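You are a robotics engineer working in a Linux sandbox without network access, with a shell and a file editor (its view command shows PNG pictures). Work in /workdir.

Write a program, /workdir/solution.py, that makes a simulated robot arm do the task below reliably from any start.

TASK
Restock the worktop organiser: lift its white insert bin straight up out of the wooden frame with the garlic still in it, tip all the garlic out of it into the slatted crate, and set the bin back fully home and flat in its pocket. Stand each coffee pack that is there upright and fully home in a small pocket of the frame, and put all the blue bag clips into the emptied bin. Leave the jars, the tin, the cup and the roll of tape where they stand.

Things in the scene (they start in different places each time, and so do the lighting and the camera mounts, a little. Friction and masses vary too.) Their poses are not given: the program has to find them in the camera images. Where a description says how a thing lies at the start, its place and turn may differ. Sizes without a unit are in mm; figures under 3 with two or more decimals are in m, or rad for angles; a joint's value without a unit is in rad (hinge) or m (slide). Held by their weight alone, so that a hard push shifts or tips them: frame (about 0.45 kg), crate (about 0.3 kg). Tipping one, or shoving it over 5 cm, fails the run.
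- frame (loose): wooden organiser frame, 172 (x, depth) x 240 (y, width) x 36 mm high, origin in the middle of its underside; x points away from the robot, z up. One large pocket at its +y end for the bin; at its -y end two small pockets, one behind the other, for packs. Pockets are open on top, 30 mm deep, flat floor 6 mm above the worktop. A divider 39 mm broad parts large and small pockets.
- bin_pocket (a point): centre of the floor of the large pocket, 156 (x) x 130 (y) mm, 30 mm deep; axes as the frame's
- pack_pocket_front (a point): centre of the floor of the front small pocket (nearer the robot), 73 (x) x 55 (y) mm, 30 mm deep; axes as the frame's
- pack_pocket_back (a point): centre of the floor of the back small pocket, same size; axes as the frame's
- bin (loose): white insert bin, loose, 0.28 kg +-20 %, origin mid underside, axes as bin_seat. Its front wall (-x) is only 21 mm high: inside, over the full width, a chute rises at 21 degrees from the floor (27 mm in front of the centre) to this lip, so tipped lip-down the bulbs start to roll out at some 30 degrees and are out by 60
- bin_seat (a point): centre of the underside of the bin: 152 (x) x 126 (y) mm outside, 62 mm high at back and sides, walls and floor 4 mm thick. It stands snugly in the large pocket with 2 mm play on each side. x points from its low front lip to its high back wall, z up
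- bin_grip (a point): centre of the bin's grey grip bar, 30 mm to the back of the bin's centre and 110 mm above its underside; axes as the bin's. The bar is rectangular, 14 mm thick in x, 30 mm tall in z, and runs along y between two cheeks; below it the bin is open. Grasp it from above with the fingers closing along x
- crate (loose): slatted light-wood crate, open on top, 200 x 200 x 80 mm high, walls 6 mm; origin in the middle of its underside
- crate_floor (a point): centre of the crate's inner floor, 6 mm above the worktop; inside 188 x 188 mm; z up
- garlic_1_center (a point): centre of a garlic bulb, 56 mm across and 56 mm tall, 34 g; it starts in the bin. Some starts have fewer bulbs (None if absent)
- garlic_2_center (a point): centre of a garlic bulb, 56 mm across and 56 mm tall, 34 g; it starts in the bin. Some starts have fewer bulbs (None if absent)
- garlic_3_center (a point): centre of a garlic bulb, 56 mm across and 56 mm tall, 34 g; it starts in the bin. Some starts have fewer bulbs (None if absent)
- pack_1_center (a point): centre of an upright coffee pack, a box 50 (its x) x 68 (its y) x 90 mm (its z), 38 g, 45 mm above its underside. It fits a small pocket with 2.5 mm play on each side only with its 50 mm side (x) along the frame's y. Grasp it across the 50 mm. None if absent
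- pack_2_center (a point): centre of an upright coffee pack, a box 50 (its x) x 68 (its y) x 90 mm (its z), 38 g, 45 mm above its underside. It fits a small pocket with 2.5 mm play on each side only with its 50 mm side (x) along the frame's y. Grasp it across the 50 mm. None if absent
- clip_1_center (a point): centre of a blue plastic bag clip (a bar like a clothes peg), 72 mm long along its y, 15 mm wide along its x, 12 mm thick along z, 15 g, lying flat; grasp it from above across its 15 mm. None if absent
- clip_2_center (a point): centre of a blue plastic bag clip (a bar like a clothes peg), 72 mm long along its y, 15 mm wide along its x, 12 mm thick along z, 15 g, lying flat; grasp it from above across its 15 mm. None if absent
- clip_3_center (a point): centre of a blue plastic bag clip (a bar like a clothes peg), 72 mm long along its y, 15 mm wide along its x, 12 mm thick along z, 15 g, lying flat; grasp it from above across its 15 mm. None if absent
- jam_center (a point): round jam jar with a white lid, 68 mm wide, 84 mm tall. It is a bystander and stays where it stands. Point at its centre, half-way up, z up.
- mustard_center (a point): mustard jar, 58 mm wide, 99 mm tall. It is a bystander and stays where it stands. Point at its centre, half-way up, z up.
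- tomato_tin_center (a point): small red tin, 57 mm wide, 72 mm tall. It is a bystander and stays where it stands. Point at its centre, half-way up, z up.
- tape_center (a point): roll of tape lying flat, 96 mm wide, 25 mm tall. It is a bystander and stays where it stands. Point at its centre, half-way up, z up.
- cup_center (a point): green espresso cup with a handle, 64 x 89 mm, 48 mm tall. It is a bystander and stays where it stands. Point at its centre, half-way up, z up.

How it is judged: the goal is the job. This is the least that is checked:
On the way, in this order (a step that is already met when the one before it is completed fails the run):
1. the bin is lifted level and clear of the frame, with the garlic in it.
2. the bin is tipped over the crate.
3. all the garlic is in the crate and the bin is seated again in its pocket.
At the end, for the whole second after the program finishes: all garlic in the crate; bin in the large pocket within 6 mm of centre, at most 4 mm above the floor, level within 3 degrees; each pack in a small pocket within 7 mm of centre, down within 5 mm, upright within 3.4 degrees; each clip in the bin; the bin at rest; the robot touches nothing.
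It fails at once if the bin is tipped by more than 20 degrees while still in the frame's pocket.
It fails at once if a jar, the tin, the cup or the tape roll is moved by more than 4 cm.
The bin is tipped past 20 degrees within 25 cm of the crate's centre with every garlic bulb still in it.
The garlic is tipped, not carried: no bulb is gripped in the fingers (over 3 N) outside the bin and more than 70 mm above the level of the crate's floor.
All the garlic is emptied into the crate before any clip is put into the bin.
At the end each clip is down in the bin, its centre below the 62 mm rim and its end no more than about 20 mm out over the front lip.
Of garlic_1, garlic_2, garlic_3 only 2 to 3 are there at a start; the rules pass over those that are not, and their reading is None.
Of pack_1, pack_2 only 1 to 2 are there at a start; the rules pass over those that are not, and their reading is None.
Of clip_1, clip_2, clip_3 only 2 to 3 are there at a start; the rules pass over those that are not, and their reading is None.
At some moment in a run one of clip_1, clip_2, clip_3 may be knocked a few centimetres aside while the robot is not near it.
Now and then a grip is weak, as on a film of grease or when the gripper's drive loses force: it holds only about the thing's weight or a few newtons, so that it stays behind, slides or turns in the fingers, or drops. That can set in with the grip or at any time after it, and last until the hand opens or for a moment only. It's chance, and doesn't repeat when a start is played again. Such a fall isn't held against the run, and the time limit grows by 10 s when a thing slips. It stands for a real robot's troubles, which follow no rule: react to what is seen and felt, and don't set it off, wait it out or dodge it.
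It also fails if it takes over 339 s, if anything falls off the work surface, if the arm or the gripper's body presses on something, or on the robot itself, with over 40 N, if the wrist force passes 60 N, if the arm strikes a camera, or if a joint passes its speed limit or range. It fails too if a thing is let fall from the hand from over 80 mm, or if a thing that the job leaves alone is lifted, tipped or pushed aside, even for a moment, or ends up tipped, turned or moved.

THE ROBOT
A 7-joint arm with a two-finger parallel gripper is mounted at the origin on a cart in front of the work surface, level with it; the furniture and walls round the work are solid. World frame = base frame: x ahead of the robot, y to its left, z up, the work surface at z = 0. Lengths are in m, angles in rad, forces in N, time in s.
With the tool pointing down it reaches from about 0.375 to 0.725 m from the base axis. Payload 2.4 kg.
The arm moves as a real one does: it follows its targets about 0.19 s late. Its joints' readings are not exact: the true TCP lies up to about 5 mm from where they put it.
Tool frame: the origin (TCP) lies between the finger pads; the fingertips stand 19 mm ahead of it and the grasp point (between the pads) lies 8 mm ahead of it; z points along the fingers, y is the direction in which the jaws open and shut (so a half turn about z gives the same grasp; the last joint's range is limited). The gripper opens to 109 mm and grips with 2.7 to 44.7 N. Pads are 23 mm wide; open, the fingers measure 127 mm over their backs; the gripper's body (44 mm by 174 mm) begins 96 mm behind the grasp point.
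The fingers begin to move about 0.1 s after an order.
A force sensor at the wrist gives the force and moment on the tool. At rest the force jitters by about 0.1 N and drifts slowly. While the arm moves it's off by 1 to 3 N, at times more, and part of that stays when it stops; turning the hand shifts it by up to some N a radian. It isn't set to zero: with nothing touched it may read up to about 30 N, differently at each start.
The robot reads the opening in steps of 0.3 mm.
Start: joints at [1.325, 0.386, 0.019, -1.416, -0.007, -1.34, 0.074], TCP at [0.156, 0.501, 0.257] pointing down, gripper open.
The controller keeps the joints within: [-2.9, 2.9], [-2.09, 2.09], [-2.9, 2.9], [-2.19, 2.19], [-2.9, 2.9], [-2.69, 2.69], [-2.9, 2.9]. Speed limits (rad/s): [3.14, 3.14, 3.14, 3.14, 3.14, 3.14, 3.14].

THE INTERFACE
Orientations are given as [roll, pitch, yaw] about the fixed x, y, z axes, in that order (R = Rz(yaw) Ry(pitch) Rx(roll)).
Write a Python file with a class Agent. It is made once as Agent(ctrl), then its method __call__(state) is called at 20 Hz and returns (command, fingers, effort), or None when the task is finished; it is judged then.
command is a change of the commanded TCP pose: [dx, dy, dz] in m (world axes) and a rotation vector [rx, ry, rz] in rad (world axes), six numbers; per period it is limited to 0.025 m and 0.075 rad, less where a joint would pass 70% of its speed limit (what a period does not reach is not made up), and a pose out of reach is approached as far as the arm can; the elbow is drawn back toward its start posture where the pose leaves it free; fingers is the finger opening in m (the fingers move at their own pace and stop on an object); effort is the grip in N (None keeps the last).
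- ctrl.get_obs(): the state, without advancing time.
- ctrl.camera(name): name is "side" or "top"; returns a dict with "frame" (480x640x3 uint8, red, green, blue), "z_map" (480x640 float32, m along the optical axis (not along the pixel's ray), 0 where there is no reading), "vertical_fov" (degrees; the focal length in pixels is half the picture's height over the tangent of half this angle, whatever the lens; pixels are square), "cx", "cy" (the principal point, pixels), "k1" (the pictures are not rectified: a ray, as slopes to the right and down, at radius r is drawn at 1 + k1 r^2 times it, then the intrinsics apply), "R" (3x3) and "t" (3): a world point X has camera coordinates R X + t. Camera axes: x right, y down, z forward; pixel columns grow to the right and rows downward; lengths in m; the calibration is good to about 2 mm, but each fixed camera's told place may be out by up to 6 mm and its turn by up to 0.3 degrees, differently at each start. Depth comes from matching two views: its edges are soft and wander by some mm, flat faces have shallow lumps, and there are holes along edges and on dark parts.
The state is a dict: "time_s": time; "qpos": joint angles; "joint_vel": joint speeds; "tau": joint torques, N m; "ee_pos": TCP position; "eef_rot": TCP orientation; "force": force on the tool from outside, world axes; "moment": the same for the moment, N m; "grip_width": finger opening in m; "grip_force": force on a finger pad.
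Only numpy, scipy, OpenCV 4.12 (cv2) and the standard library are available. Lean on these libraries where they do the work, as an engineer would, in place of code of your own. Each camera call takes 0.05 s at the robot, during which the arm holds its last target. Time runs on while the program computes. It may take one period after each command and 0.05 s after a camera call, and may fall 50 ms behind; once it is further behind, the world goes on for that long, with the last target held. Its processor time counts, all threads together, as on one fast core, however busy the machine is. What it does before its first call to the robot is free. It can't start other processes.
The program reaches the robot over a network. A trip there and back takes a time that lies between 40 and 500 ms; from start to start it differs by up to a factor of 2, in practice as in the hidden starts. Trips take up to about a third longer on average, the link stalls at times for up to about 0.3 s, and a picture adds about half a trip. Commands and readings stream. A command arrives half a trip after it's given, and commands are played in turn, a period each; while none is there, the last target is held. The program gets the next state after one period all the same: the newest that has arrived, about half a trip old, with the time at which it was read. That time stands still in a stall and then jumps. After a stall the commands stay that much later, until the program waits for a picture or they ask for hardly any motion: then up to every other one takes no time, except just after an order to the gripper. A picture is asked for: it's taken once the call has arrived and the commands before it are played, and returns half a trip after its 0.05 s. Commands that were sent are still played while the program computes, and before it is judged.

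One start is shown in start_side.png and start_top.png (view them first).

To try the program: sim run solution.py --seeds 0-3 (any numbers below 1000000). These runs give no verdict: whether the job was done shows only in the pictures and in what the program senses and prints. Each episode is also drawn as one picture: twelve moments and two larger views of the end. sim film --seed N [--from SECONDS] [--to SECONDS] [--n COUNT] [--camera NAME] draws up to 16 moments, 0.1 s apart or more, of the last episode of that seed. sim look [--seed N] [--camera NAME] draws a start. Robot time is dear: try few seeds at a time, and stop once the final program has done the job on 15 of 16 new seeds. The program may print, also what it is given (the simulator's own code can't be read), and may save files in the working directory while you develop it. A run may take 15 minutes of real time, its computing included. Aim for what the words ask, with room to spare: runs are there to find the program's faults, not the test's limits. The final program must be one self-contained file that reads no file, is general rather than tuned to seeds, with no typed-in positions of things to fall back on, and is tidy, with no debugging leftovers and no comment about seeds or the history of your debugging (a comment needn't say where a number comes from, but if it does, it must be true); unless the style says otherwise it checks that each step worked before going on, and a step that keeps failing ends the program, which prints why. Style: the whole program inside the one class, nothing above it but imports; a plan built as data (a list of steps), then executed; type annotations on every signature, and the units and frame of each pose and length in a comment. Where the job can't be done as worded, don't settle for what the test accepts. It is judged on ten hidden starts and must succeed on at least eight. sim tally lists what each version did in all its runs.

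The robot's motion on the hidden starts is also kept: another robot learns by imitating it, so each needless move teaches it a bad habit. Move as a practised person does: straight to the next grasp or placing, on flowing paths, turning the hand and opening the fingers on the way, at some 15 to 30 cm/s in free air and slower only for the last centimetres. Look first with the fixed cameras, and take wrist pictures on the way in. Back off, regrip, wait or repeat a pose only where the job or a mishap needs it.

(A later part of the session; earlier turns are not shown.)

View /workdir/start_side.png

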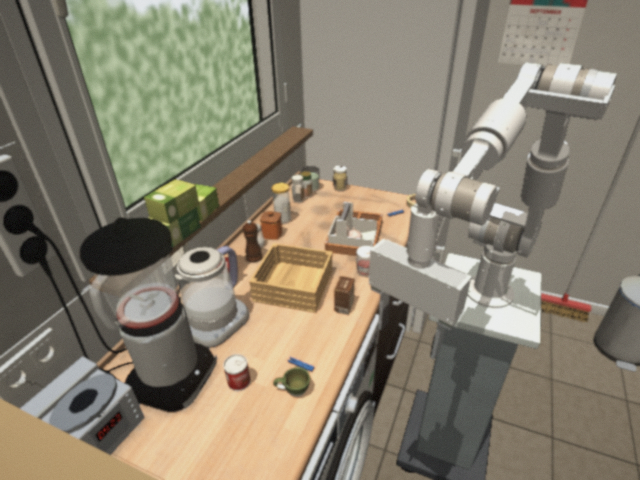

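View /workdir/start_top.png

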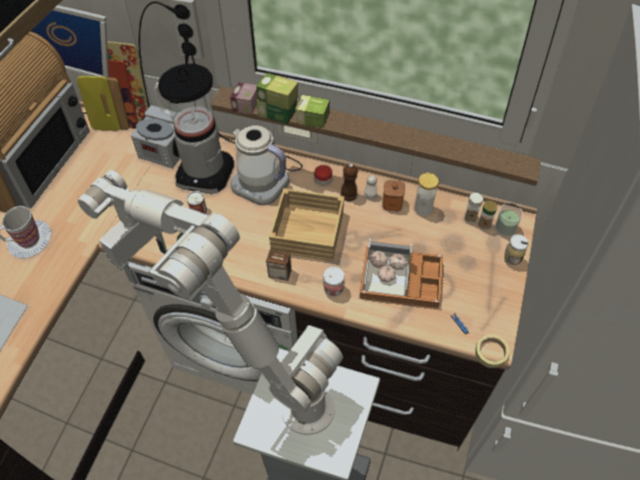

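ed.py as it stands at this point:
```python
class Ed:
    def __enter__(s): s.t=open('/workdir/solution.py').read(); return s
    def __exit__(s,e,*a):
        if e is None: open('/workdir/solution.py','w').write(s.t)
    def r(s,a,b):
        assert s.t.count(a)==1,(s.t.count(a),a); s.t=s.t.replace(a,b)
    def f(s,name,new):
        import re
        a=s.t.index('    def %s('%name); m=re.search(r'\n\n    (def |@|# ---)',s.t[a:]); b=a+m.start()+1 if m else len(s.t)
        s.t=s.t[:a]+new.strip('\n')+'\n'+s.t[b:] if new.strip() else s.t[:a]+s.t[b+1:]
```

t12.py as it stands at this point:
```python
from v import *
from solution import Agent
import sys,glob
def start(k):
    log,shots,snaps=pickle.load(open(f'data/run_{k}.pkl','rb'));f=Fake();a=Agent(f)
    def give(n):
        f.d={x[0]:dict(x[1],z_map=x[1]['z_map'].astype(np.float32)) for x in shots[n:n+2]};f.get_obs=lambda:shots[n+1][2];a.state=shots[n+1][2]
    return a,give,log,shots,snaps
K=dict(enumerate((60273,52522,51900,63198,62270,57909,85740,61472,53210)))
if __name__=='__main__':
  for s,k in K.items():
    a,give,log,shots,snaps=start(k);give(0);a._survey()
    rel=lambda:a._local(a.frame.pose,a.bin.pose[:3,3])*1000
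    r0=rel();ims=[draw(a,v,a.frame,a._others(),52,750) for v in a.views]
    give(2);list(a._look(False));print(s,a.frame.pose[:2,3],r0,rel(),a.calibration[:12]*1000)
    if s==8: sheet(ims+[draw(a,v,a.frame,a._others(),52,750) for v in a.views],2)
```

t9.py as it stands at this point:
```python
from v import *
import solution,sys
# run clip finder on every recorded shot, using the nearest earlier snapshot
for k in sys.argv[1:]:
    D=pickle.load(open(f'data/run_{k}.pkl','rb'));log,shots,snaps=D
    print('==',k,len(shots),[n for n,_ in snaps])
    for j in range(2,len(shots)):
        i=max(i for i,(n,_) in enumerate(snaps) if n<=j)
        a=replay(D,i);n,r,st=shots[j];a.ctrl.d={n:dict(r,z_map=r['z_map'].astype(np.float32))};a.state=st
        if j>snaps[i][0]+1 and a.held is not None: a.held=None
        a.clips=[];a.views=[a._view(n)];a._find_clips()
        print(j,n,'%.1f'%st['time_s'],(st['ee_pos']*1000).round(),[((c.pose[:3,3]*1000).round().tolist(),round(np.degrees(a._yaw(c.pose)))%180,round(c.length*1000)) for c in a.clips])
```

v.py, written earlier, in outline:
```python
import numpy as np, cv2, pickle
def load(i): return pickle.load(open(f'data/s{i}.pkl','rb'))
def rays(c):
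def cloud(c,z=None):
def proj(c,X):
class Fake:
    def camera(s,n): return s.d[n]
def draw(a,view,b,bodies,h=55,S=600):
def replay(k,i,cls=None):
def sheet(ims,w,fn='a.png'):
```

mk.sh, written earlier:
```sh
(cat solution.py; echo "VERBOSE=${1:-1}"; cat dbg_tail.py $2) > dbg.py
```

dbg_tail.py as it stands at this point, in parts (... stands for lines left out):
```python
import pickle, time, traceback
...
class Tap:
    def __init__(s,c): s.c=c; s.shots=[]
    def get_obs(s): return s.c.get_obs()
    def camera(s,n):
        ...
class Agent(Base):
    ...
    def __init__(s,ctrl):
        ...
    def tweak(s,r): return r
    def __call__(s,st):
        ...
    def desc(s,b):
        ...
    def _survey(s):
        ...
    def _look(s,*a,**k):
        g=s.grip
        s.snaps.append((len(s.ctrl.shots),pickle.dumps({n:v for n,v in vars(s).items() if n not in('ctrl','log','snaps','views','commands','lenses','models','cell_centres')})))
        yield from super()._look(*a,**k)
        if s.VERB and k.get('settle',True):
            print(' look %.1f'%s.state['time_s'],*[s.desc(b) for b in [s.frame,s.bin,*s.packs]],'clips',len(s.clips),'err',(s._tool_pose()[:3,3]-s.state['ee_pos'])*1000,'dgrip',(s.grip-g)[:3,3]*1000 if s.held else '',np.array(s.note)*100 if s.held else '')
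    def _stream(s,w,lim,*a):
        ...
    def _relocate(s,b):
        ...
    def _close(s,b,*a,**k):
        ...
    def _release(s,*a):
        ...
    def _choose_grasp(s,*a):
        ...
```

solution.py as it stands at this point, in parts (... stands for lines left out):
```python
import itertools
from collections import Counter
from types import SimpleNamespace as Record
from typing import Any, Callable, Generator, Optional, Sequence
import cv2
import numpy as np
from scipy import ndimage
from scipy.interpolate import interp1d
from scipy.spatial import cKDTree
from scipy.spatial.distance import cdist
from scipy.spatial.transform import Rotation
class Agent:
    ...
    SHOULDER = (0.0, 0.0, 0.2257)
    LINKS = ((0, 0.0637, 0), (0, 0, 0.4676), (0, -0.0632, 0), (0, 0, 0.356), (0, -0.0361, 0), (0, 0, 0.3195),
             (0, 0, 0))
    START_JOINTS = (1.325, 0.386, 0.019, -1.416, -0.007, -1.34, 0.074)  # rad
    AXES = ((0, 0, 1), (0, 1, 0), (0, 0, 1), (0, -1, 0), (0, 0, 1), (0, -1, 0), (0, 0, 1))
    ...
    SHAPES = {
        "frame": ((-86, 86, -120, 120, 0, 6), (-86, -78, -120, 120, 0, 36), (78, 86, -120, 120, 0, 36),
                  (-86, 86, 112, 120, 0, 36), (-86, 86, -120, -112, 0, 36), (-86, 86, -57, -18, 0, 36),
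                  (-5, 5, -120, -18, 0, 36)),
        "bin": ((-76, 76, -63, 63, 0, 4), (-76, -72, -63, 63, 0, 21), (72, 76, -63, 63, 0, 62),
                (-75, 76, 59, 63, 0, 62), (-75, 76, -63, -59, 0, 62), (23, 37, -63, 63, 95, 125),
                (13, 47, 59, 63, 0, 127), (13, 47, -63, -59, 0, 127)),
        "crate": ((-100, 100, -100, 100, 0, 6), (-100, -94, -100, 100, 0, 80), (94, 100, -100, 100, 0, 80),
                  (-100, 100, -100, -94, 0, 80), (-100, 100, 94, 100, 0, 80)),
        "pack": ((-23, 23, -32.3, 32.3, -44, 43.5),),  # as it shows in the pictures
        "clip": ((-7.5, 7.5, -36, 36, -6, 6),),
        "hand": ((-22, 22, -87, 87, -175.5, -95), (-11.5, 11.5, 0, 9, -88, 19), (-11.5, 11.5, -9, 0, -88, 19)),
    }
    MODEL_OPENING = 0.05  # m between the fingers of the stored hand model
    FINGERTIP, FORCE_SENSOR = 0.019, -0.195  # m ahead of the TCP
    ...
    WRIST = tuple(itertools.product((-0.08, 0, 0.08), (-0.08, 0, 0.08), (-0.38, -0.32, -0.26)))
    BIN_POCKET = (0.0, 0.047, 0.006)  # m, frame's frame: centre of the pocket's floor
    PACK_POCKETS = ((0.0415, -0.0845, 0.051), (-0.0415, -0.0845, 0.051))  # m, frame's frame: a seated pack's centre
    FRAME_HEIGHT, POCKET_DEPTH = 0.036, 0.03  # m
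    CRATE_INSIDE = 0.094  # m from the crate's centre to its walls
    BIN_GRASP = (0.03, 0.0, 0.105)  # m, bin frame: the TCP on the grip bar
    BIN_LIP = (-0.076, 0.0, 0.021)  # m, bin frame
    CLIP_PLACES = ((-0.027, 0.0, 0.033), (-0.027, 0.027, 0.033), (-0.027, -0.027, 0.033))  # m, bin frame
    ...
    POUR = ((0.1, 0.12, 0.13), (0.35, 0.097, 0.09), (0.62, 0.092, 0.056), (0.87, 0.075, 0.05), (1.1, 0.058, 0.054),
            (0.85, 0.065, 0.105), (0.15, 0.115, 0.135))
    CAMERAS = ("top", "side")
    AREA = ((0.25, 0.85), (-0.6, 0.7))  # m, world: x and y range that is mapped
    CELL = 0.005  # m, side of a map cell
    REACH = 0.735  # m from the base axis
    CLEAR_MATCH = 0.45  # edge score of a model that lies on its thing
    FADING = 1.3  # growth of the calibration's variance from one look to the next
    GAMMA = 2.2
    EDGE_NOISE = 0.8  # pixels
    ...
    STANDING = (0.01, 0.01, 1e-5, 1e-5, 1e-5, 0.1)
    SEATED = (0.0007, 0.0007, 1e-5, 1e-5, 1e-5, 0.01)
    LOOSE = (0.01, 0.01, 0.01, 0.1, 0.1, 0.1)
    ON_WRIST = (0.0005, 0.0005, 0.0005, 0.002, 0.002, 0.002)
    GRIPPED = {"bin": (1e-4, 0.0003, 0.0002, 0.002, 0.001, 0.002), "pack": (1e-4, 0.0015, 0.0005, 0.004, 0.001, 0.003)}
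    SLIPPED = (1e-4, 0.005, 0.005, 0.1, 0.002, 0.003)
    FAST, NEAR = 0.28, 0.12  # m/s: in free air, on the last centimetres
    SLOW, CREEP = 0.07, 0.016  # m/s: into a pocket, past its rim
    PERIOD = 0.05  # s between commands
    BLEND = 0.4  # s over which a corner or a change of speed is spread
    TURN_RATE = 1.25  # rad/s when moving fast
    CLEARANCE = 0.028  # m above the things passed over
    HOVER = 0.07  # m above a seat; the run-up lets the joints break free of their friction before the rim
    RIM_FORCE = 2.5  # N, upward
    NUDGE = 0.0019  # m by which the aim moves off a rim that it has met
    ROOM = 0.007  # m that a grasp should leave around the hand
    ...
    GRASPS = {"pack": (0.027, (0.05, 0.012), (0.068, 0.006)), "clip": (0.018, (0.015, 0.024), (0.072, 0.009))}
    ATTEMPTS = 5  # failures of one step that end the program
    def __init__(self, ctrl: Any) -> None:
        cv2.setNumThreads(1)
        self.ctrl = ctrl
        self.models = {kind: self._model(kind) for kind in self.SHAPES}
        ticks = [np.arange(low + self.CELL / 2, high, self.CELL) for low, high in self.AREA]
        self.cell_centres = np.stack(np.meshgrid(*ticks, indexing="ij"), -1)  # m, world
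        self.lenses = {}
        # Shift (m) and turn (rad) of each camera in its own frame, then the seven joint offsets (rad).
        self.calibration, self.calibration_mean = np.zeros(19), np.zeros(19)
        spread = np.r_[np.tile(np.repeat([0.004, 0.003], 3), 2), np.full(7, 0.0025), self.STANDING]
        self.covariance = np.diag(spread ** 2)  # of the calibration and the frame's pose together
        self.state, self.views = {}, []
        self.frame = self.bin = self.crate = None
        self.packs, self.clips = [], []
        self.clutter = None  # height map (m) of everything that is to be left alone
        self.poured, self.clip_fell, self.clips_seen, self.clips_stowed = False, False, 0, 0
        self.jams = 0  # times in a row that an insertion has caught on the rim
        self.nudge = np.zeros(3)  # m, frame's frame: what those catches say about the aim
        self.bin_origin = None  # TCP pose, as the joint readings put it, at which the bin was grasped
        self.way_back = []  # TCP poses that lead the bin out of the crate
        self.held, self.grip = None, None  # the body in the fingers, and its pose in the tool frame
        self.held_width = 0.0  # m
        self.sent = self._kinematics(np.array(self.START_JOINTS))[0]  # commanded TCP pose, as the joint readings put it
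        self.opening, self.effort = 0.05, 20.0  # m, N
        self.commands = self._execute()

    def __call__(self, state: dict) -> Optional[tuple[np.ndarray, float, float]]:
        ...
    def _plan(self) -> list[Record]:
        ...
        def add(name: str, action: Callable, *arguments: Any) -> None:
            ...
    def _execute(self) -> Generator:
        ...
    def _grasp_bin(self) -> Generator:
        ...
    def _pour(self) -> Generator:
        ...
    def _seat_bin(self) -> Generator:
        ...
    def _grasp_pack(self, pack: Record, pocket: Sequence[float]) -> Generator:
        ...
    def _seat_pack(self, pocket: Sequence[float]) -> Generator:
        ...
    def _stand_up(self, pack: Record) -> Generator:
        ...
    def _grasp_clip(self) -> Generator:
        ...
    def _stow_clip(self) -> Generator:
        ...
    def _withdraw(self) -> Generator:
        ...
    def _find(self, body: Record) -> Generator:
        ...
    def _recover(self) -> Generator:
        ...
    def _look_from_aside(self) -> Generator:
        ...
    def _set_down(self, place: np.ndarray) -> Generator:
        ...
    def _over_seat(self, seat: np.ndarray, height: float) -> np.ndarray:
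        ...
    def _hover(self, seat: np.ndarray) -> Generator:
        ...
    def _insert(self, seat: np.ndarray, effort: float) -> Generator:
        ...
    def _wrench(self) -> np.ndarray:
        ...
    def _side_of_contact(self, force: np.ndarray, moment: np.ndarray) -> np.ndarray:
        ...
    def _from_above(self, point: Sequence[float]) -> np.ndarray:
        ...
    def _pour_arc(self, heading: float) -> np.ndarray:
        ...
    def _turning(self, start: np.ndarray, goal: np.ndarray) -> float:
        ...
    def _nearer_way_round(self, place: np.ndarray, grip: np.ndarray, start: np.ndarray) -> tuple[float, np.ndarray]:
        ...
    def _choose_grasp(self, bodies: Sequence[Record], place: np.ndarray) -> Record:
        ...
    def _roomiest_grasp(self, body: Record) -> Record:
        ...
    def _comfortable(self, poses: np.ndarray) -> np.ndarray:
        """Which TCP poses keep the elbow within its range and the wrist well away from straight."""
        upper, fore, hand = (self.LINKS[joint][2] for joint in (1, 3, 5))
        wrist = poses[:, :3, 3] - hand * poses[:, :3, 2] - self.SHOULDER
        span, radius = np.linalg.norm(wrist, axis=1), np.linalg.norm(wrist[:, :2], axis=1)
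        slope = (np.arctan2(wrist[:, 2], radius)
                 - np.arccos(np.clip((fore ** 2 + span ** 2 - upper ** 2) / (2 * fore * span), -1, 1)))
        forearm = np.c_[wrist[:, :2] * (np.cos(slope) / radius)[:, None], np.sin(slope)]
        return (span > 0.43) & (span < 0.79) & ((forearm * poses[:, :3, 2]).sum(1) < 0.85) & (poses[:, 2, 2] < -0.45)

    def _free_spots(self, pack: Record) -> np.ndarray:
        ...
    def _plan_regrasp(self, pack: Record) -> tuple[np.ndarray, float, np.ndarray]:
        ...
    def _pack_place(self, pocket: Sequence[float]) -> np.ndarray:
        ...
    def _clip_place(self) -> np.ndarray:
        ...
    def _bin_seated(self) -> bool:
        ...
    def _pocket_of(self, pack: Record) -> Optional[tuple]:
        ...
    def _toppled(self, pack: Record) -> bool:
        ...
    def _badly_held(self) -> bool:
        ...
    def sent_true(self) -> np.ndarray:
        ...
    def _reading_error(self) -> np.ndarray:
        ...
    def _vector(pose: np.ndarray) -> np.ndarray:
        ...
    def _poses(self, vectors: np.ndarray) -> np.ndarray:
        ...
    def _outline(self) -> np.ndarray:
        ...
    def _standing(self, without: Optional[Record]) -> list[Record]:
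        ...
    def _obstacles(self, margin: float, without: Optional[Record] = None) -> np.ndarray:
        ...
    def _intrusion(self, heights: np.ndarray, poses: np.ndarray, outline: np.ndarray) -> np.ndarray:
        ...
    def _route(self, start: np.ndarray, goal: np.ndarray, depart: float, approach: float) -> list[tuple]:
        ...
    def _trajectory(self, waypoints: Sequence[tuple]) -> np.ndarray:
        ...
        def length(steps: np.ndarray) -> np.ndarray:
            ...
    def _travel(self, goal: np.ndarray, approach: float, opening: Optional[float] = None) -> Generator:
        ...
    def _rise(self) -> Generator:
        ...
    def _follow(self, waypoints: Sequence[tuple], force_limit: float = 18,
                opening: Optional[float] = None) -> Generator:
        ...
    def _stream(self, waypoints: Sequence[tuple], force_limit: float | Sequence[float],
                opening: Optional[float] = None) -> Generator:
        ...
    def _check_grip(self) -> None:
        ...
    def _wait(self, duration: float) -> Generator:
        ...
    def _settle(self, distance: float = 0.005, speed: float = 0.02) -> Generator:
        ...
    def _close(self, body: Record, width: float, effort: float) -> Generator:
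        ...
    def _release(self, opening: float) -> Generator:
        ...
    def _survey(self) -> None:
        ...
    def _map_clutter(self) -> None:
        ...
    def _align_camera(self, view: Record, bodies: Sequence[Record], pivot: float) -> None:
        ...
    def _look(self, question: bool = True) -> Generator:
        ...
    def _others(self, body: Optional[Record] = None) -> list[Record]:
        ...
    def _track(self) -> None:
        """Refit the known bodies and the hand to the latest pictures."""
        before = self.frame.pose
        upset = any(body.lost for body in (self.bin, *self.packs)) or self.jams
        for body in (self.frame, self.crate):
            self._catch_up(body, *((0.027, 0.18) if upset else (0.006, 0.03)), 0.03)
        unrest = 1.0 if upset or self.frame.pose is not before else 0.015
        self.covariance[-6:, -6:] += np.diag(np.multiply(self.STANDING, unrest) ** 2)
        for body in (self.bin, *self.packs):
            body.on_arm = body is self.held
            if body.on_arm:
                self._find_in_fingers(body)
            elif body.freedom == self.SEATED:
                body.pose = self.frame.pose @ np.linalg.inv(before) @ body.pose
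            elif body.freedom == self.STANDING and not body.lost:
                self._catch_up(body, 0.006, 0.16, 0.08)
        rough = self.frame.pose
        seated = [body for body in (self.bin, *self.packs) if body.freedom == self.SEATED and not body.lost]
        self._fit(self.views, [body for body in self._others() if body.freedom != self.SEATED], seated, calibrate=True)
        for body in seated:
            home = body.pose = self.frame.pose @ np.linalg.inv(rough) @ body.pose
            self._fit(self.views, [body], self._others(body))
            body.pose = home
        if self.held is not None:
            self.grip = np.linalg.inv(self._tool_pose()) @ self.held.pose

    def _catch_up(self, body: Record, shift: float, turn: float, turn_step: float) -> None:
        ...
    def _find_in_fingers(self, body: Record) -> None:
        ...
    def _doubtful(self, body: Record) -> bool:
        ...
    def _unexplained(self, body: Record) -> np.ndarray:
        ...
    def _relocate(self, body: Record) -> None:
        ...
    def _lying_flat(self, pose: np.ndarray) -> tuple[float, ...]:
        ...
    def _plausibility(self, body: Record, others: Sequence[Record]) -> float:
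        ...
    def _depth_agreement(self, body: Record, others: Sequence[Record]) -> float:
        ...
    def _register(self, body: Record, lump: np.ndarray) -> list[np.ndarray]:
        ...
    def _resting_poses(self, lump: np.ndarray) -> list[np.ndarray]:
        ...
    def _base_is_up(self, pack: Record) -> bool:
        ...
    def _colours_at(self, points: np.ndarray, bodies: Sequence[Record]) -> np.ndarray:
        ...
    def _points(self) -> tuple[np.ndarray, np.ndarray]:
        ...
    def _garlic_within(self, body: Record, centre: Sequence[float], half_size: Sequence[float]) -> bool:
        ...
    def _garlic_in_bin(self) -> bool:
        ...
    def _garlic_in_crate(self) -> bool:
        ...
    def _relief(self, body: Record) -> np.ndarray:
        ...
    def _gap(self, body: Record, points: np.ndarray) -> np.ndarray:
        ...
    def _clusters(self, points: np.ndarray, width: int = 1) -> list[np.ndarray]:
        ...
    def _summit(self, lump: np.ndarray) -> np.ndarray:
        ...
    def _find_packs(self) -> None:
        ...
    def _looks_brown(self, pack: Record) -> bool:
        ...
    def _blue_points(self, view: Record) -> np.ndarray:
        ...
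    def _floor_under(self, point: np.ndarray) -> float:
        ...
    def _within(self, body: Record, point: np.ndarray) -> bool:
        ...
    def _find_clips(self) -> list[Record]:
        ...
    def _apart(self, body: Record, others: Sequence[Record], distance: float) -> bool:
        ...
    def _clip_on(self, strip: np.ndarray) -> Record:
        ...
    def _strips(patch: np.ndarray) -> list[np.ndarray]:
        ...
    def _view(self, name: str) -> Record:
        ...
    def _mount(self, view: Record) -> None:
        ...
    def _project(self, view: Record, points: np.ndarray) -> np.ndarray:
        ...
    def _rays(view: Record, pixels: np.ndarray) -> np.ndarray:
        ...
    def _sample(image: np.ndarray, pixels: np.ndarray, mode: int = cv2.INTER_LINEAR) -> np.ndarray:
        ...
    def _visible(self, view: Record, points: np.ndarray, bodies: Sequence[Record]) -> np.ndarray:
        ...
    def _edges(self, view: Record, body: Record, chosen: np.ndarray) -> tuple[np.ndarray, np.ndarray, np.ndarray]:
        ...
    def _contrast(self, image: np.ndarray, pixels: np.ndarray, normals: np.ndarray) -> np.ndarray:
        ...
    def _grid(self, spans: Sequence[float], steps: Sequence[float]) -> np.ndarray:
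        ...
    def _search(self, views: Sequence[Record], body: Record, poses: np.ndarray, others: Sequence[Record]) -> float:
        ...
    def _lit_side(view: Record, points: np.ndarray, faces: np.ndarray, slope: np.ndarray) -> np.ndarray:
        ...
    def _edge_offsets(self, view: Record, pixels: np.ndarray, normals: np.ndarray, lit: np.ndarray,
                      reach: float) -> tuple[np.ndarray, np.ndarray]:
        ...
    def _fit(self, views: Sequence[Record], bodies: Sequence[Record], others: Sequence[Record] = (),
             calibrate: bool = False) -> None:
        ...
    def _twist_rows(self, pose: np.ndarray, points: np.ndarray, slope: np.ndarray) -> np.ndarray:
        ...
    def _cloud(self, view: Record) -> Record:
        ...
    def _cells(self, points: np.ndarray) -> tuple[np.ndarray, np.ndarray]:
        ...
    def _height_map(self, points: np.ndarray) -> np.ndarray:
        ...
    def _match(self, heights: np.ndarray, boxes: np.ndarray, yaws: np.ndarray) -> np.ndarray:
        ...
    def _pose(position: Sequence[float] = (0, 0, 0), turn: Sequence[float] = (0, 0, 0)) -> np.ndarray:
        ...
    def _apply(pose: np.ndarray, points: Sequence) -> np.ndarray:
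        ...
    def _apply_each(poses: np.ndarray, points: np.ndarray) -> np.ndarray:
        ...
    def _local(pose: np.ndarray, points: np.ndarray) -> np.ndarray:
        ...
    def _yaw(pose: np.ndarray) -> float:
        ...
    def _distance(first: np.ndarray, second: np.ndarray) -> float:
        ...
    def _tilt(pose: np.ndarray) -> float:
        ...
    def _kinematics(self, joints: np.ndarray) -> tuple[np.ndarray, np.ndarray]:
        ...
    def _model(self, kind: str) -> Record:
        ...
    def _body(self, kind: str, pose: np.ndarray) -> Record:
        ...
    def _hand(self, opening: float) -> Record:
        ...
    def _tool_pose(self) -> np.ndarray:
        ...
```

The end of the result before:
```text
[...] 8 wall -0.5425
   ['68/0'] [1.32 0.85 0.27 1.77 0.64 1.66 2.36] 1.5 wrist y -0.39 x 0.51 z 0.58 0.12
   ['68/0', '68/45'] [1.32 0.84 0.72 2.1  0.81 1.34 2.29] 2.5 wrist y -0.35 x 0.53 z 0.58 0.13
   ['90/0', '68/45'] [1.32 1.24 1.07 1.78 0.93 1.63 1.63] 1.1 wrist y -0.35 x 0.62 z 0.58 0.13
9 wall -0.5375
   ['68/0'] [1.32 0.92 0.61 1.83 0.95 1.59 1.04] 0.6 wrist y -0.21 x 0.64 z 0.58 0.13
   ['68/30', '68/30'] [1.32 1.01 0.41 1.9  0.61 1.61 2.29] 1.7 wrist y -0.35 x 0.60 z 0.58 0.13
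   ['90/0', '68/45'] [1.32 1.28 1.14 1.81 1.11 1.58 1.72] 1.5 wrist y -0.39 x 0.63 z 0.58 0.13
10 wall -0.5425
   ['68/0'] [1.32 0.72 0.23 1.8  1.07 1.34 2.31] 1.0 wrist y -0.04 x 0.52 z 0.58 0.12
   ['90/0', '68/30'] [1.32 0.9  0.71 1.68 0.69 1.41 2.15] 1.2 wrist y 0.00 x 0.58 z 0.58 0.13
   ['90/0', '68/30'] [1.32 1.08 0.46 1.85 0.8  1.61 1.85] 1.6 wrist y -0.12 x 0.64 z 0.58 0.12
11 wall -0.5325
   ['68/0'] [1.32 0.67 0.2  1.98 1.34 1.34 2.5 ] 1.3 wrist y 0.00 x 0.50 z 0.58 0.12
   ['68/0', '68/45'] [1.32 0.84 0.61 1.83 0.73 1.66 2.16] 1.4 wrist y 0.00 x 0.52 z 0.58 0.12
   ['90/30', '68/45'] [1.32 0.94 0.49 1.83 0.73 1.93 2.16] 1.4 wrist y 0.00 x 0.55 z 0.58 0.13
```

```bash
cd /workdir && cat > e14.py <<'EOF'
from ed import Ed
with Ed() as e:
    e.f('_free_spots','''
    def _free_spots(self, pack: Record) -> list[np.ndarray]:
        """Some roomy places (x, y in m, world) for a pack, spread over the arm's middle reach, the best first."""
        room = ndimage.distance_transform_edt(self._obstacles(0.0, without=pack) == 0).ravel() * self.CELL
        cells, spots = self.cell_centres.reshape(-1, 2), []
        merit = np.minimum(room, 0.09) - 0.03 * np.linalg.norm(cells - pack.pose[:2, 3], axis=1)
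        merit[(np.abs(np.linalg.norm(cells, axis=1) - 0.53) > 0.09) | (cells[:, 0] < self.AREA[0][0] + 0.11)] = -1
        for _ in range(6):
            spots.append(cells[merit.argmax()])
            merit[np.linalg.norm(cells - spots[-1], axis=1) < 0.07] = -1
        return spots
''')
    e.f('_plan_regrasp','''
    def _awkward(self, poses: np.ndarray, heights: np.ndarray) -> np.ndarray:
        """Which TCP poses strain the arm or bring its wrist below a height map (m)."""
        return ~self._comfortable(poses) | (self._intrusion(heights, poses, np.array(self.WRIST)).max(1) > 0)

    def _plan_regrasp(self, pack: Record) -> tuple[np.ndarray, float, np.ndarray]:
        """TCP pose, width (m) and place pose that bring a fallen pack upright, or else lay it across the reach."""
        heights, padded = (self._obstacles(margin, without=pack) for margin in (0.005, 0.04))
        spots, yaws, choices = self._free_spots(pack), np.radians(np.arange(0, 360, 30)), []
        upright = [self._pose((*spot, 0.045), (0, 0, yaw)) for spot in spots for yaw in yaws]
        lying, next_grasps = [], []
        for spot, side, quarter in itertools.product(spots, (1, -1), range(4)):
            across = self._pose((*spot, (0.034, 0.025)[quarter % 2]), (0, 0, np.arctan2(spot[1], spot[0])))
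            slant = self._pose(turn=(side * np.pi / 4, 0, 0))
            lying.append(across @ slant @ slant @ self._pose(turn=(0, 0, quarter * np.pi / 2)))
            next_grasps.append(across @ slant @ self._from_above((0, 0, 0.015)))
        places, next_grasps = np.array(upright + lying), np.array(next_grasps)
        penalties = 40 * self._intrusion(heights, places, pack.points).clip(0).sum(1)
        penalties[len(upright):] += (5 + 100 * self._awkward(next_grasps, padded)
                                     + 40 * self._intrusion(heights, next_grasps, self._outline()).clip(0).sum(1))
        for axis, sign, lean in itertools.product(range(3), (1, -1), np.radians((0, 30, -30, 45, -45))):
            jaws, width = sign * pack.pose[:3, axis], (0.05, 0.068, 0.09)[axis]
            if abs(jaws[2]) > 0.72:
                continue
            turn = Rotation.align_vectors([jaws, (0, 0, -1)], [(0, 1, 0), (0, 0, 1)], [np.inf, 1])[0]
            point = self._apply(pack.pose, (0, 0, 0.012 * (axis != 2))) + (0, 0, 0.01)
            grasp = self._pose(point, turn.as_rotvec()) @ self._pose(turn=(0, lean, 0))
            tools = np.concatenate([grasp[None], places @ np.linalg.inv(pack.pose) @ grasp])
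            overlap = 40 * self._intrusion(heights, tools, self._hand(width + 0.019).points).clip(0).sum(1)
            start, ends = self._vector(grasp), np.array([self._vector(tool) for tool in tools[1:]])
            costs = penalties + overlap[0] + overlap[1:] + 0.3 * np.abs(ends - start).sum(1)
            for share in np.linspace(0, 1, 7):
                between = start + share * (ends - start)
                twisted = np.abs(between[:, 5] - np.arctan2(between[:, 1], between[:, 0])) > 2.0
                costs += 100 * (twisted | self._awkward(self._poses(between), padded))
            choices.append((costs.min(), len(choices), grasp, width, places[costs.argmin()]))
        if min(choices)[0] >= 100:
            raise RuntimeError("the hand cannot get at the pack as it lies")
        return min(choices)[2:]
''')
EOF
python3 e14.py; sh mk.sh 0; OMP_NUM_THREADS=1 python3 dry2.py | grep -v wall
```

```text
unused {'note'}
   ['68/0'] [1.32 0.73 0.33 1.79 0.7  1.51 2.44] 1.8 wrist y -0.06 x 0.55 z 0.58 0.13
   ['68/0', '68/30'] [1.32 0.88 0.49 2.   0.76 1.57 2.22] 1.8 wrist y -0.31 x 0.49 z 0.58 0.13
   ['90/0', '68/45'] [1.7  1.24 1.07 1.99 0.9  1.62 1.81] 2.0 wrist y -0.03 x 0.53 z 0.58 0.13
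   ['68/0'] [1.32 0.8  0.68 1.9  0.99 1.64 0.79] 0.7 wrist y -0.16 x 0.52 z 0.58 0.13
   ['90/0', '68/30'] [1.91 1.4  1.12 1.59 0.7  1.47 1.82] 1.1 wrist y 0.00 x 0.55 z 0.58 0.13
   ['90/0', '68/45'] [1.32 0.88 0.64 1.96 0.72 1.4  2.33] 1.8 wrist y -0.26 x 0.55 z 0.58 0.15
   ['68/0'] [1.32 0.7  0.3  1.87 1.39 1.34 2.35] 1.1 wrist y 0.00 x 0.50 z 0.58 0.15
   ['68/45'] [1.32 1.28 1.11 1.78 0.46 1.84 2.03] 1.4 wrist y -0.35 x 0.67 z 0.58 0.15
   ['68/30'] [1.65 1.37 1.08 1.81 0.26 1.79 1.98] 2.1 wrist y -0.04 x 0.72 z 0.58 0.15
   ['68/0'] [1.32 0.86 0.66 1.89 0.96 1.76 0.83] 0.7 wrist y -0.34 x 0.53 z 0.58 0.17
   ['90/0', '68/45'] [1.32 0.9  0.79 2.13 1.54 1.42 2.36] 2.0 wrist y -0.40 x 0.57 z 0.58 0.14
   ['90/0', '68/30'] [1.48 0.98 0.62 1.89 1.01 1.42 1.9 ] 1.8 wrist y -0.35 x 0.57 z 0.58 0.13
   ['68/0'] [1.32 0.82 0.29 1.64 0.69 1.54 2.29] 1.8 wrist y -0.30 x 0.57 z 0.58 0.13
   ['68/30', '68/45'] [1.76 1.22 0.98 1.94 1.01 1.54 1.92] 1.3 wrist y -0.31 x 0.58 z 0.58 0.14
   ['90/0', '68/45'] [1.82 1.23 1.   1.88 1.01 1.48 1.85] 1.9 wrist y 0.00 x 0.59 z 0.58 0.13
   ['68/30'] [1.32 0.61 0.36 1.94 0.56 1.34 1.95] 1.1 wrist y -0.11 x 0.51 z 0.58 0.13
   ['68/30', '68/45'] [1.32 0.96 0.47 1.92 0.84 1.77 2.29] 1.7 wrist y -0.34 x 0.59 z 0.58 0.13
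   ['90/0', '68/30'] [1.33 0.92 0.7  1.96 0.69 1.69 2.18] 2.1 wrist y -0.29 x 0.49 z 0.58 0.13
   ['68/0'] [1.32 0.66 0.14 1.99 1.08 1.35 2.57] 1.5 wrist y -0.14 x 0.55 z 0.58 0.13
   ['68/0', '68/30'] [1.32 1.11 0.54 1.83 0.71 1.87 1.92] 1.8 wrist y 0.00 x 0.53 z 0.58 0.13
   ['90/0', '68/30'] [1.32 1.07 0.49 1.77 0.74 1.75 1.9 ] 1.7 wrist y -0.03 x 0.59 z 0.58 0.13
   ['68/0'] [1.32 0.91 0.69 1.9  0.86 1.86 0.94] 0.7 wrist y -0.42 x 0.51 z 0.58 0.13
   ['68/45'] [1.34 1.22 0.92 1.81 0.25 1.81 1.86] 1.6 wrist y -0.28 x 0.65 z 0.58 0.13
   ['68/30', '68/30'] [1.32 1.3  0.73 1.78 0.7  2.12 2.07] 2.0 wrist y -0.36 x 0.72 z 0.58 0.13
   ['68/0'] [1.32 0.87 0.29 1.77 0.63 1.67 2.33] 1.5 wrist y -0.39 x 0.52 z 0.58 0.13
   ['68/0', '68/45'] [1.32 0.76 0.87 2.16 0.96 1.34 2.51] 3.3 wrist y -0.33 x 0.44 z 0.58 0.14
   ['90/0', '68/45'] [1.32 1.23 1.05 1.76 0.93 1.63 1.68] 1.2 wrist y -0.35 x 0.62 z 0.58 0.14
   ['68/0'] [1.32 0.91 0.61 1.83 0.86 1.86 0.87] 0.7 wrist y -0.42 x 0.57 z 0.58 0.13
   ['90/0', '68/45'] [1.32 0.76 0.5  1.98 0.8  1.34 2.5 ] 2.6 wrist y -0.32 x 0.44 z 0.58 0.14
   ['90/0', '68/45'] [1.32 1.29 1.18 1.95 1.09 1.61 1.67] 1.6 wrist y -0.41 x 0.62 z 0.58 0.14
   ['68/0'] [1.32 0.7  0.23 1.86 1.15 1.34 2.38] 1.0 wrist y -0.03 x 0.52 z 0.58 0.13
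   ['90/0', '68/45'] [1.32 0.88 0.5  1.66 0.7  1.51 2.1 ] 1.5 wrist y 0.00 x 0.62 z 0.58 0.13
   ['90/0', '68/45'] [1.32 0.84 0.53 1.86 0.64 1.59 2.2 ] 2.3 wrist y -0.11 x 0.58 z 0.58 0.13
   ['68/0'] [1.32 0.69 0.21 1.9  1.27 1.34 2.4 ] 1.2 wrist y 0.00 x 0.50 z 0.58 0.13
   ['90/0', '68/45'] [1.32 0.83 0.44 1.86 0.75 1.46 2.2 ] 1.4 wrist y 0.00 x 0.51 z 0.58 0.13
   ['90/30', '68/45'] [1.32 0.91 0.48 1.87 0.75 1.88 2.18] 1.5 wrist y 0.00 x 0.55 z 0.58 0.14
```

```bash
cd /workdir && python3 - <<'EOF'
from ed import Ed
import re
with Ed() as e:
    e.t=re.sub(r"        self.note = .*\n","",e.t);e.r("span > 0.43","span > 0.46")
t=open('dbg_tail.py').read().replace(",np.array(s.note)*100 if s.held else ''","");open('dbg_tail.py','w').write(t)
EOF
sh mk.sh 0; cat > t20.py <<'EOF'
from t12 import *
import glob
for f in sorted(glob.glob('data/run_?????.pkl')):
    D=pickle.load(open(f,'rb'));out=[]
    for i in (0,1,2,len(D[2])-1):
      try:
        a=replay(D,i)
        for o in(a.frame,a.crate,a.bin,*a.packs): vars(o).update(vars(a.models[o.kind]))
        if not hasattr(a,'covariance') or len(a.covariance)!=25: a.covariance=np.eye(25)*1e-6
        a.views=[a._view(n) for n in a.CAMERAS];a._track();P,C=a._points();p=P[(C[:,1]<1.14*C[:,0])&(C[:,2]>1.1*C[:,0])]
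        n=lambda b,c,h,p=p:int((np.abs(a._local(b.pose,p)-c)<h).all(1).sum())
        out.append((n(a.bin,(0,0,.052),(.05,.04,.018)),n(a.bin,(0,0,.052),(.05,.04,.018),P),n(a.crate,(0,0,.06),(.094,.094,.04))))
      except Exception as e: out.append(repr(e)[:20])
    print(f,out)
EOF
OMP_NUM_THREADS=1 python3 t20.py; sim run dbg.py --seeds 12-15 | sed 's/\[ */[/g; s/  */ /g; s/-0\. /0 /g'; sim tally | tail -2
```

```text
data/run_51900.pkl ['AttributeError("\'typ', 'AttributeError("\'typ', 'AttributeError("\'typ', 'AttributeError("\'typ']
data/run_52522.pkl [(366, 379, 0), (0, 0, 365), (0, 7, 279), (0, 1, 202)]
data/run_53210.pkl [(161, 167, 0), (0, 2, 363), (5, 10, 318), (0, 2, 310)]
data/run_57909.pkl [(288, 290, 0), (0, 0, 638), (2, 2, 97), (1, 1, 266)]
data/run_58958.pkl [(271, 272, 0), (0, 0, 316), (0, 0, 256), (0, 3, 246)]
data/run_60273.pkl [(271, 271, 0), (0, 0, 0), (310, 320, 0), (0, 0, 230)]
data/run_61472.pkl [(328, 368, 0), (0, 3, 290), (0, 0, 159), (1, 2, 112)]
data/run_62270.pkl [(336, 339, 0), (0, 13, 279), (0, 9, 206), (0, 9, 206)]
data/run_63198.pkl [(277, 285, 0), (0, 3, 261), (0, 2, 186), (0, 14, 279)]
data/run_64334.pkl [(391, 407, 0), (387, 403, 0), (311, 317, 0), (6, 8, 270)]
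data/run_67959.pkl [(406, 427, 0), (0, 5, 364), (0, 0, 438), (0, 0, 425)]
data/run_85740.pkl [(473, 478, 0), (0, 1, 338), (2, 17, 467), (0, 0, 476)]
seed 12: ran (52.14 s, 1.19 s of it while the program computed)
 peaks (forces smoothed over 0.04 s; joint_speed as a share of its limit): {'wrist_N': 10.01, 'joint_speed': 0.58}
 printed:
 survey 0.34 frame[491.2 -91.5 0. ][0 0. -7.4]s0.81 crate[522.4 175.7 0 ][0 0. -8.8]s0.65 pack[361.1 256.8 45. ][0. 0 61.2]s0.68 pack[395. -336.3 45. ][0. 0. 16.8]s0.74 2 clips
 insert bin True track [0.2 0 ] w 13.8 F [1.1 1. 1. ]
 insert pack True track [0.2 -0.1] w 49.7 F [1. 1. 1.3]
 insert pack True track [0.3 -0.1] w 49.7 F [0.8 1.1 1.1]
 weak 45.3667 clip 3.795355757931702
 Done: garlic in the crate, bin seated, 2 pack(s) seated, 2 of 2 clips laid in the bin and none seen outside it.
 log 82977
seed 13: ran (53.39 s, 0.97 s of it while the program computed)
 peaks (forces smoothed over 0.04 s; joint_speed as a share of its limit): {'wrist_N': 11.44, 'joint_speed': 0.54}
 printed:
 survey 0.31 frame[482.1 -148.1 0. ][0. 0. -5.5]s0.73 crate[612.2 156.6 0 ][0 0. -11.5]s0.75 pack[393.6 -348.5 45. ][0. 0. 19.2]s0.70 3 clips
 insert bin True track [0.3 0. ] w 13.5 F [1.5 1.2 1.4]
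 insert pack True track [0.3 -0.1] w 49.7 F [0.8 1.1 0.5]
 grasp clip[536.3 -440.3 6. ][0. 0. 76.5]s0.00 [0. 24.] 0.015 0.035 1.3
 grasp clip[536.3 -440.3 6. ][0. 0. 76.5]s0.00 [0. 24.] 0.015 0.035 1.3
 Done: garlic in the crate, bin seated, 1 pack(s) seated, 3 of 3 clips laid in the bin and none seen outside it.
 log 59909
seed 14: ran (68.17 s, 2.52 s of it while the program computed)
 peaks (forces smoothed over 0.04 s; joint_speed as a share of its limit): {'wrist_N': 8.08, 'joint_speed': 0.56}
 printed:
 survey 0.33 frame[616.9 -182.2 0. ][0. 0. 8.4]s0.67 crate[496.8 125.1 0 ][0 0. 5.1]s0.67 pack[349.8 361.4 45. ][0 0. 172.7]s0.71 pack[484.2 401.4 45. ][0. 0 106.]s0.70 2 clips
 weak 7.3167 bin 0.0
 7.3 s: 'pour the garlic' failed: the bin slipped out of the fingers
 RELOCATE bin*[0.5 46.3 61.2][0 -0.2 -0.5]s0.74 -> bin*[1.1 46.3 6. ][0 0 -0.4]s0.75 False 0.65
 insert bin True track [0.2 0. ] w 13.8 F [0.9 0.6 0.9]
 insert pack True track [0.2 -0.1] w 49.5 F [1.4 1.1 1. ]
 insert pack True track [0.2 0 ] w 49.5 F [0.9 1. 1.4]
 Done: garlic in the crate, bin seated, 2 pack(s) seated, 2 of 2 clips laid in the bin and none seen outside it.
 log 50179
seed 15: ran (49.8 s, 1.07 s of it while the program computed)
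 peaks (forces smoothed over 0.04 s; joint_speed as a share of its limit): {'wrist_N': 25.54, 'joint_speed': 0.44}
 printed:
 survey 0.30 frame[595.3 93.3 0. ][0 0. -10.3]s0.77 crate[544.4 -170.5 0 ][0 0. -3.4]s0.80 pack[398. -359.3 45. ][0. 0 66.6]s0.69 3 clips
 insert bin True track [0.1 0. ] w 13.8 F [1.1 0.8 1.8]
 insert pack True track [0.1 0 ] w 49.5 F [1.1 0.8 0.7]
 39.4 s: 'grasp a clip' failed: the fingers stopped at 1 mm, not on the clip
 grasp clip[495.1 437.1 6. ][0. 0. -33.9]s0.00 [0. -24.] 0.015 0.035 0.0
 44.1 s: 'grasp a clip' failed: the fingers stopped at 23 mm, not on the clip
 48.4 s: 'grasp a clip' failed: the fingers stopped at 22 mm, not on the clip
 Giving up: 'grasp a clip' failed 3 times.
 log 58878
seed 12 drawn, picture: /workdir/pics/film_55_12.png
seed 13 drawn, picture: /workdir/pics/film_55_13.png
seed 14 drawn, picture: /workdir/pics/film_55_14.png
seed 15 drawn, picture: /workdir/pics/film_55_15.png
4 run
version 30, dbg.py: 4 runs, on seeds 12-15; peak wrist force 26 N, highest fall 38 mm, largest shift of a thing to be left alone 0 mm
The program as it stands hasn't run.
```

```bash
cd /workdir && OMP_NUM_THREADS=1 python3 t9.py 58878 | sed 's/\.0//g'; cat > t21.py <<'EOF'
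from v import *
D=pickle.load(open('data/run_58878.pkl','rb'));log,shots,snaps=D;ims=[]
for i in range(len(snaps)): print([((c.pose[:3,3]*1000).round().tolist(),round(np.degrees(a._yaw(c.pose))),round(c.length*1000)) for a in [replay(D,i)] for c in a.clips])
a=replay(D,3)
for j in [0,1,8,9]+list(range(11,len(shots))):
    n,r,st=shots[j];a.ctrl.d={n:dict(r,z_map=r['z_map'].astype(np.float32))};v=a._view(n)
    c=a._body('clip',a._pose((.48,.43,.006)));im=draw(a,v,c,[],45,380);cv2.putText(im,'%d %.1f'%(j,st['time_s']),(5,20),0,.6,(0,255,255));ims.append(im)
sheet(ims,4);trace(58878,37.6,39.5,4);trace(58878,42.8,44.2,4)
EOF
python3 t21.py
```

View /workdir/a.png

```text
== 58878 18 [2, 4, 6, 8, 12, 15]
2 top 3.9 [632. 135. 161.] [([374, 300, 6], 84, 55), ([428, 468, 6], 152, 51), ([519, 454, 6], 15, 59)]
3 side 4.1 [632. 135. 161.] [([371, 298, 6], 82, 63), ([426, 462, 6], 151, 62), ([521, 447, 6], 15, 52)]
4 top 10.2 [ 546. -176.  185.] [([429, 468, 6], 152, 51)]
5 side 10.4 [ 546. -175.  186.] [([371, 298, 6], 82, 66), ([427, 462, 6], 151, 62), ([522, 447, 6], 16, 54)]
6 top 14 [633. 134. 181.] [([375, 298, 6], 83, 56), ([428, 467, 6], 151, 50), ([519, 453, 6], 15, 57)]
7 side 14.2 [633. 134. 180.] [([372, 297, 6], 82, 63), ([426, 462, 6], 152, 62), ([521, 447, 6], 16, 54)]
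8 top 24 [540.  18. 147.] [([375, 298, 6], 83, 56), ([428, 467, 6], 151, 50), ([519, 454, 6], 15, 57)]
9 side 24.1 [540.  18. 147.] [([372, 297, 6], 83, 63), ([426, 462, 6], 152, 62), ([521, 447, 6], 15, 54)]
10 side 29.4 [373. 301.  89.] [([372, 298, 6], 83, 63), ([426, 462, 6], 151, 62), ([521, 447, 6], 16, 54)]
11 side 35.9 [521. 449.  89.] [([495, 437, 6], 146, 85)]
12 top 41.4 [495. 439. 200.] []
13 side 41.6 [495. 439. 200.] [([487, 425, 6], 155, 61), ([534, 461, 6], 157, 64)]
14 side 42.8 [482. 419.  90.] [([511, 443, 6], 136, 115)]
15 top 45.7 [510. 445. 200.] []
16 side 45.9 [510. 445. 200.] [([517, 444, 6], 129, 128)]
17 side 47.1 [517. 446.  89.] [([516, 444, 6], 128, 127)]
[([372.0, 299.0, 6.0], 83, 62), ([426.0, 462.0, 6.0], -29, 62), ([521.0, 446.0, 6.0], 15, 52)]
[([372.0, 299.0, 6.0], 83, 62), ([427.0, 463.0, 6.0], -28, 61), ([521.0, 451.0, 6.0], 15, 59)]
[([371.0, 297.0, 6.0], 82, 66), ([426.0, 462.0, 6.0], -28, 61), ([521.0, 451.0, 6.0], 15, 59)]
[([372.0, 298.0, 6.0], 83, 62), ([426.0, 463.0, 6.0], -28, 61), ([520.0, 450.0, 6.0], 15, 58)]
[([495.0, 437.0, 6.0], -34, 85)]
[([511.0, 443.0, 6.0], -44, 115)]
37.61 [506.8 443.3  69.8] [499.4 440.4  63.4] [1.2 0.1 1.1] [-0.05 -0.16 -0.11] 34.9 0.0 0.035 20
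37.81 [504.  442.2  67.1] [496.6 439.3  60. ] [-0.2 -0.7  0.4] [-0.01 -0.12 -0.09] 34.9 0.0 0.035 20
38.01 [501.1 441.1  64.3] [495.  438.6  44.6] [ 0.6 -1.2  0.1] [ 0.   -0.1  -0.05] 34.9 0.0 0.035 20
38.19 [499.7 438.4  61.7] [494.9 438.6  26.6] [-0.6 -0.2  1. ] [ 0.02 -0.07 -0.03] 34.9 0.0 0.035 20
38.41 [500.2 434.   55.6] [494.9 438.6  23.9] [ 0.1 -1.9  0.3] [-0.02 -0.09 -0.02] 34.9 0.0 0.035 20
38.61 [499.  434.   39.2] [494.9 438.6  23.9] [0.6 0.4 0.6] [ 0.03 -0.03 -0.01] 34.9 0.0 0.0 20
38.81 [500.6 434.9  33.1] [494.9 438.6  23.9] [-2.5 -3.7 24.6] [-0.85 -0.09 -0.1 ] 34.9 12.1 0.0 20
39.00 [503.9 435.3  33. ] [494.9 438.6  23.9] [ 1.1 -2.5 23. ] [-0.66 -0.83 -0.06] 31.9 11.2 0.0 20
39.21 [503.7 436.5  33.7] [494.9 438.6  23.9] [-1.7 -0.9 25.6] [-0.35  0.06  0.05] 4.3 12.8 0.0 20
39.39 [503.2 437.1  33.8] [494.9 438.6  24. ] [-0.9 -1.3 25.7] [-0.24  0.08  0.06] 0.5 12.7 0.01251 20
42.86 [482.1 418.7  86.8] [483.8 420.9  81. ] [ 0.3 -0.3 -0.2] [ 0.02 -0.02 -0.01] 34.9 0.0 0.035 20
43.05 [481.8 418.8  84.5] [501.8 436.6  57.4] [-0.3 -0.1  1. ] [ 0.02 -0.03 -0.01] 34.9 0.0 0.035 20
43.26 [489.8 426.   73.4] [510.7 444.4  31.9] [-2.3 -0.   1.2] [ 0.01 -0.03  0.  ] 34.9 0.0 0.035 20
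43.46 [505.1 439.8  47.8] [510.7 444.5  24.1] [-0.5 -0.7  1.5] [ 0.05 -0.07 -0.01] 34.9 0.0 0.035 20
43.66 [511.2 443.3  33.5] [510.7 444.5  24. ] [-2.6 -2.  17.6] [-0.27  0.4  -0.04] 34.9 8.9 0.0 20
43.86 [512.2 443.2  25.8] [510.7 444.5  24. ] [-0.7  0.   0.5] [-0.04 -0.03 -0.02] 34.9 0.0 0.0 20
44.05 [512.  443.8  24.6] [510.7 444.5  24. ] [ 0.7 -0.4  1. ] [-0.04 -0.1  -0.03] 22.7 20.0 0.0 20
```

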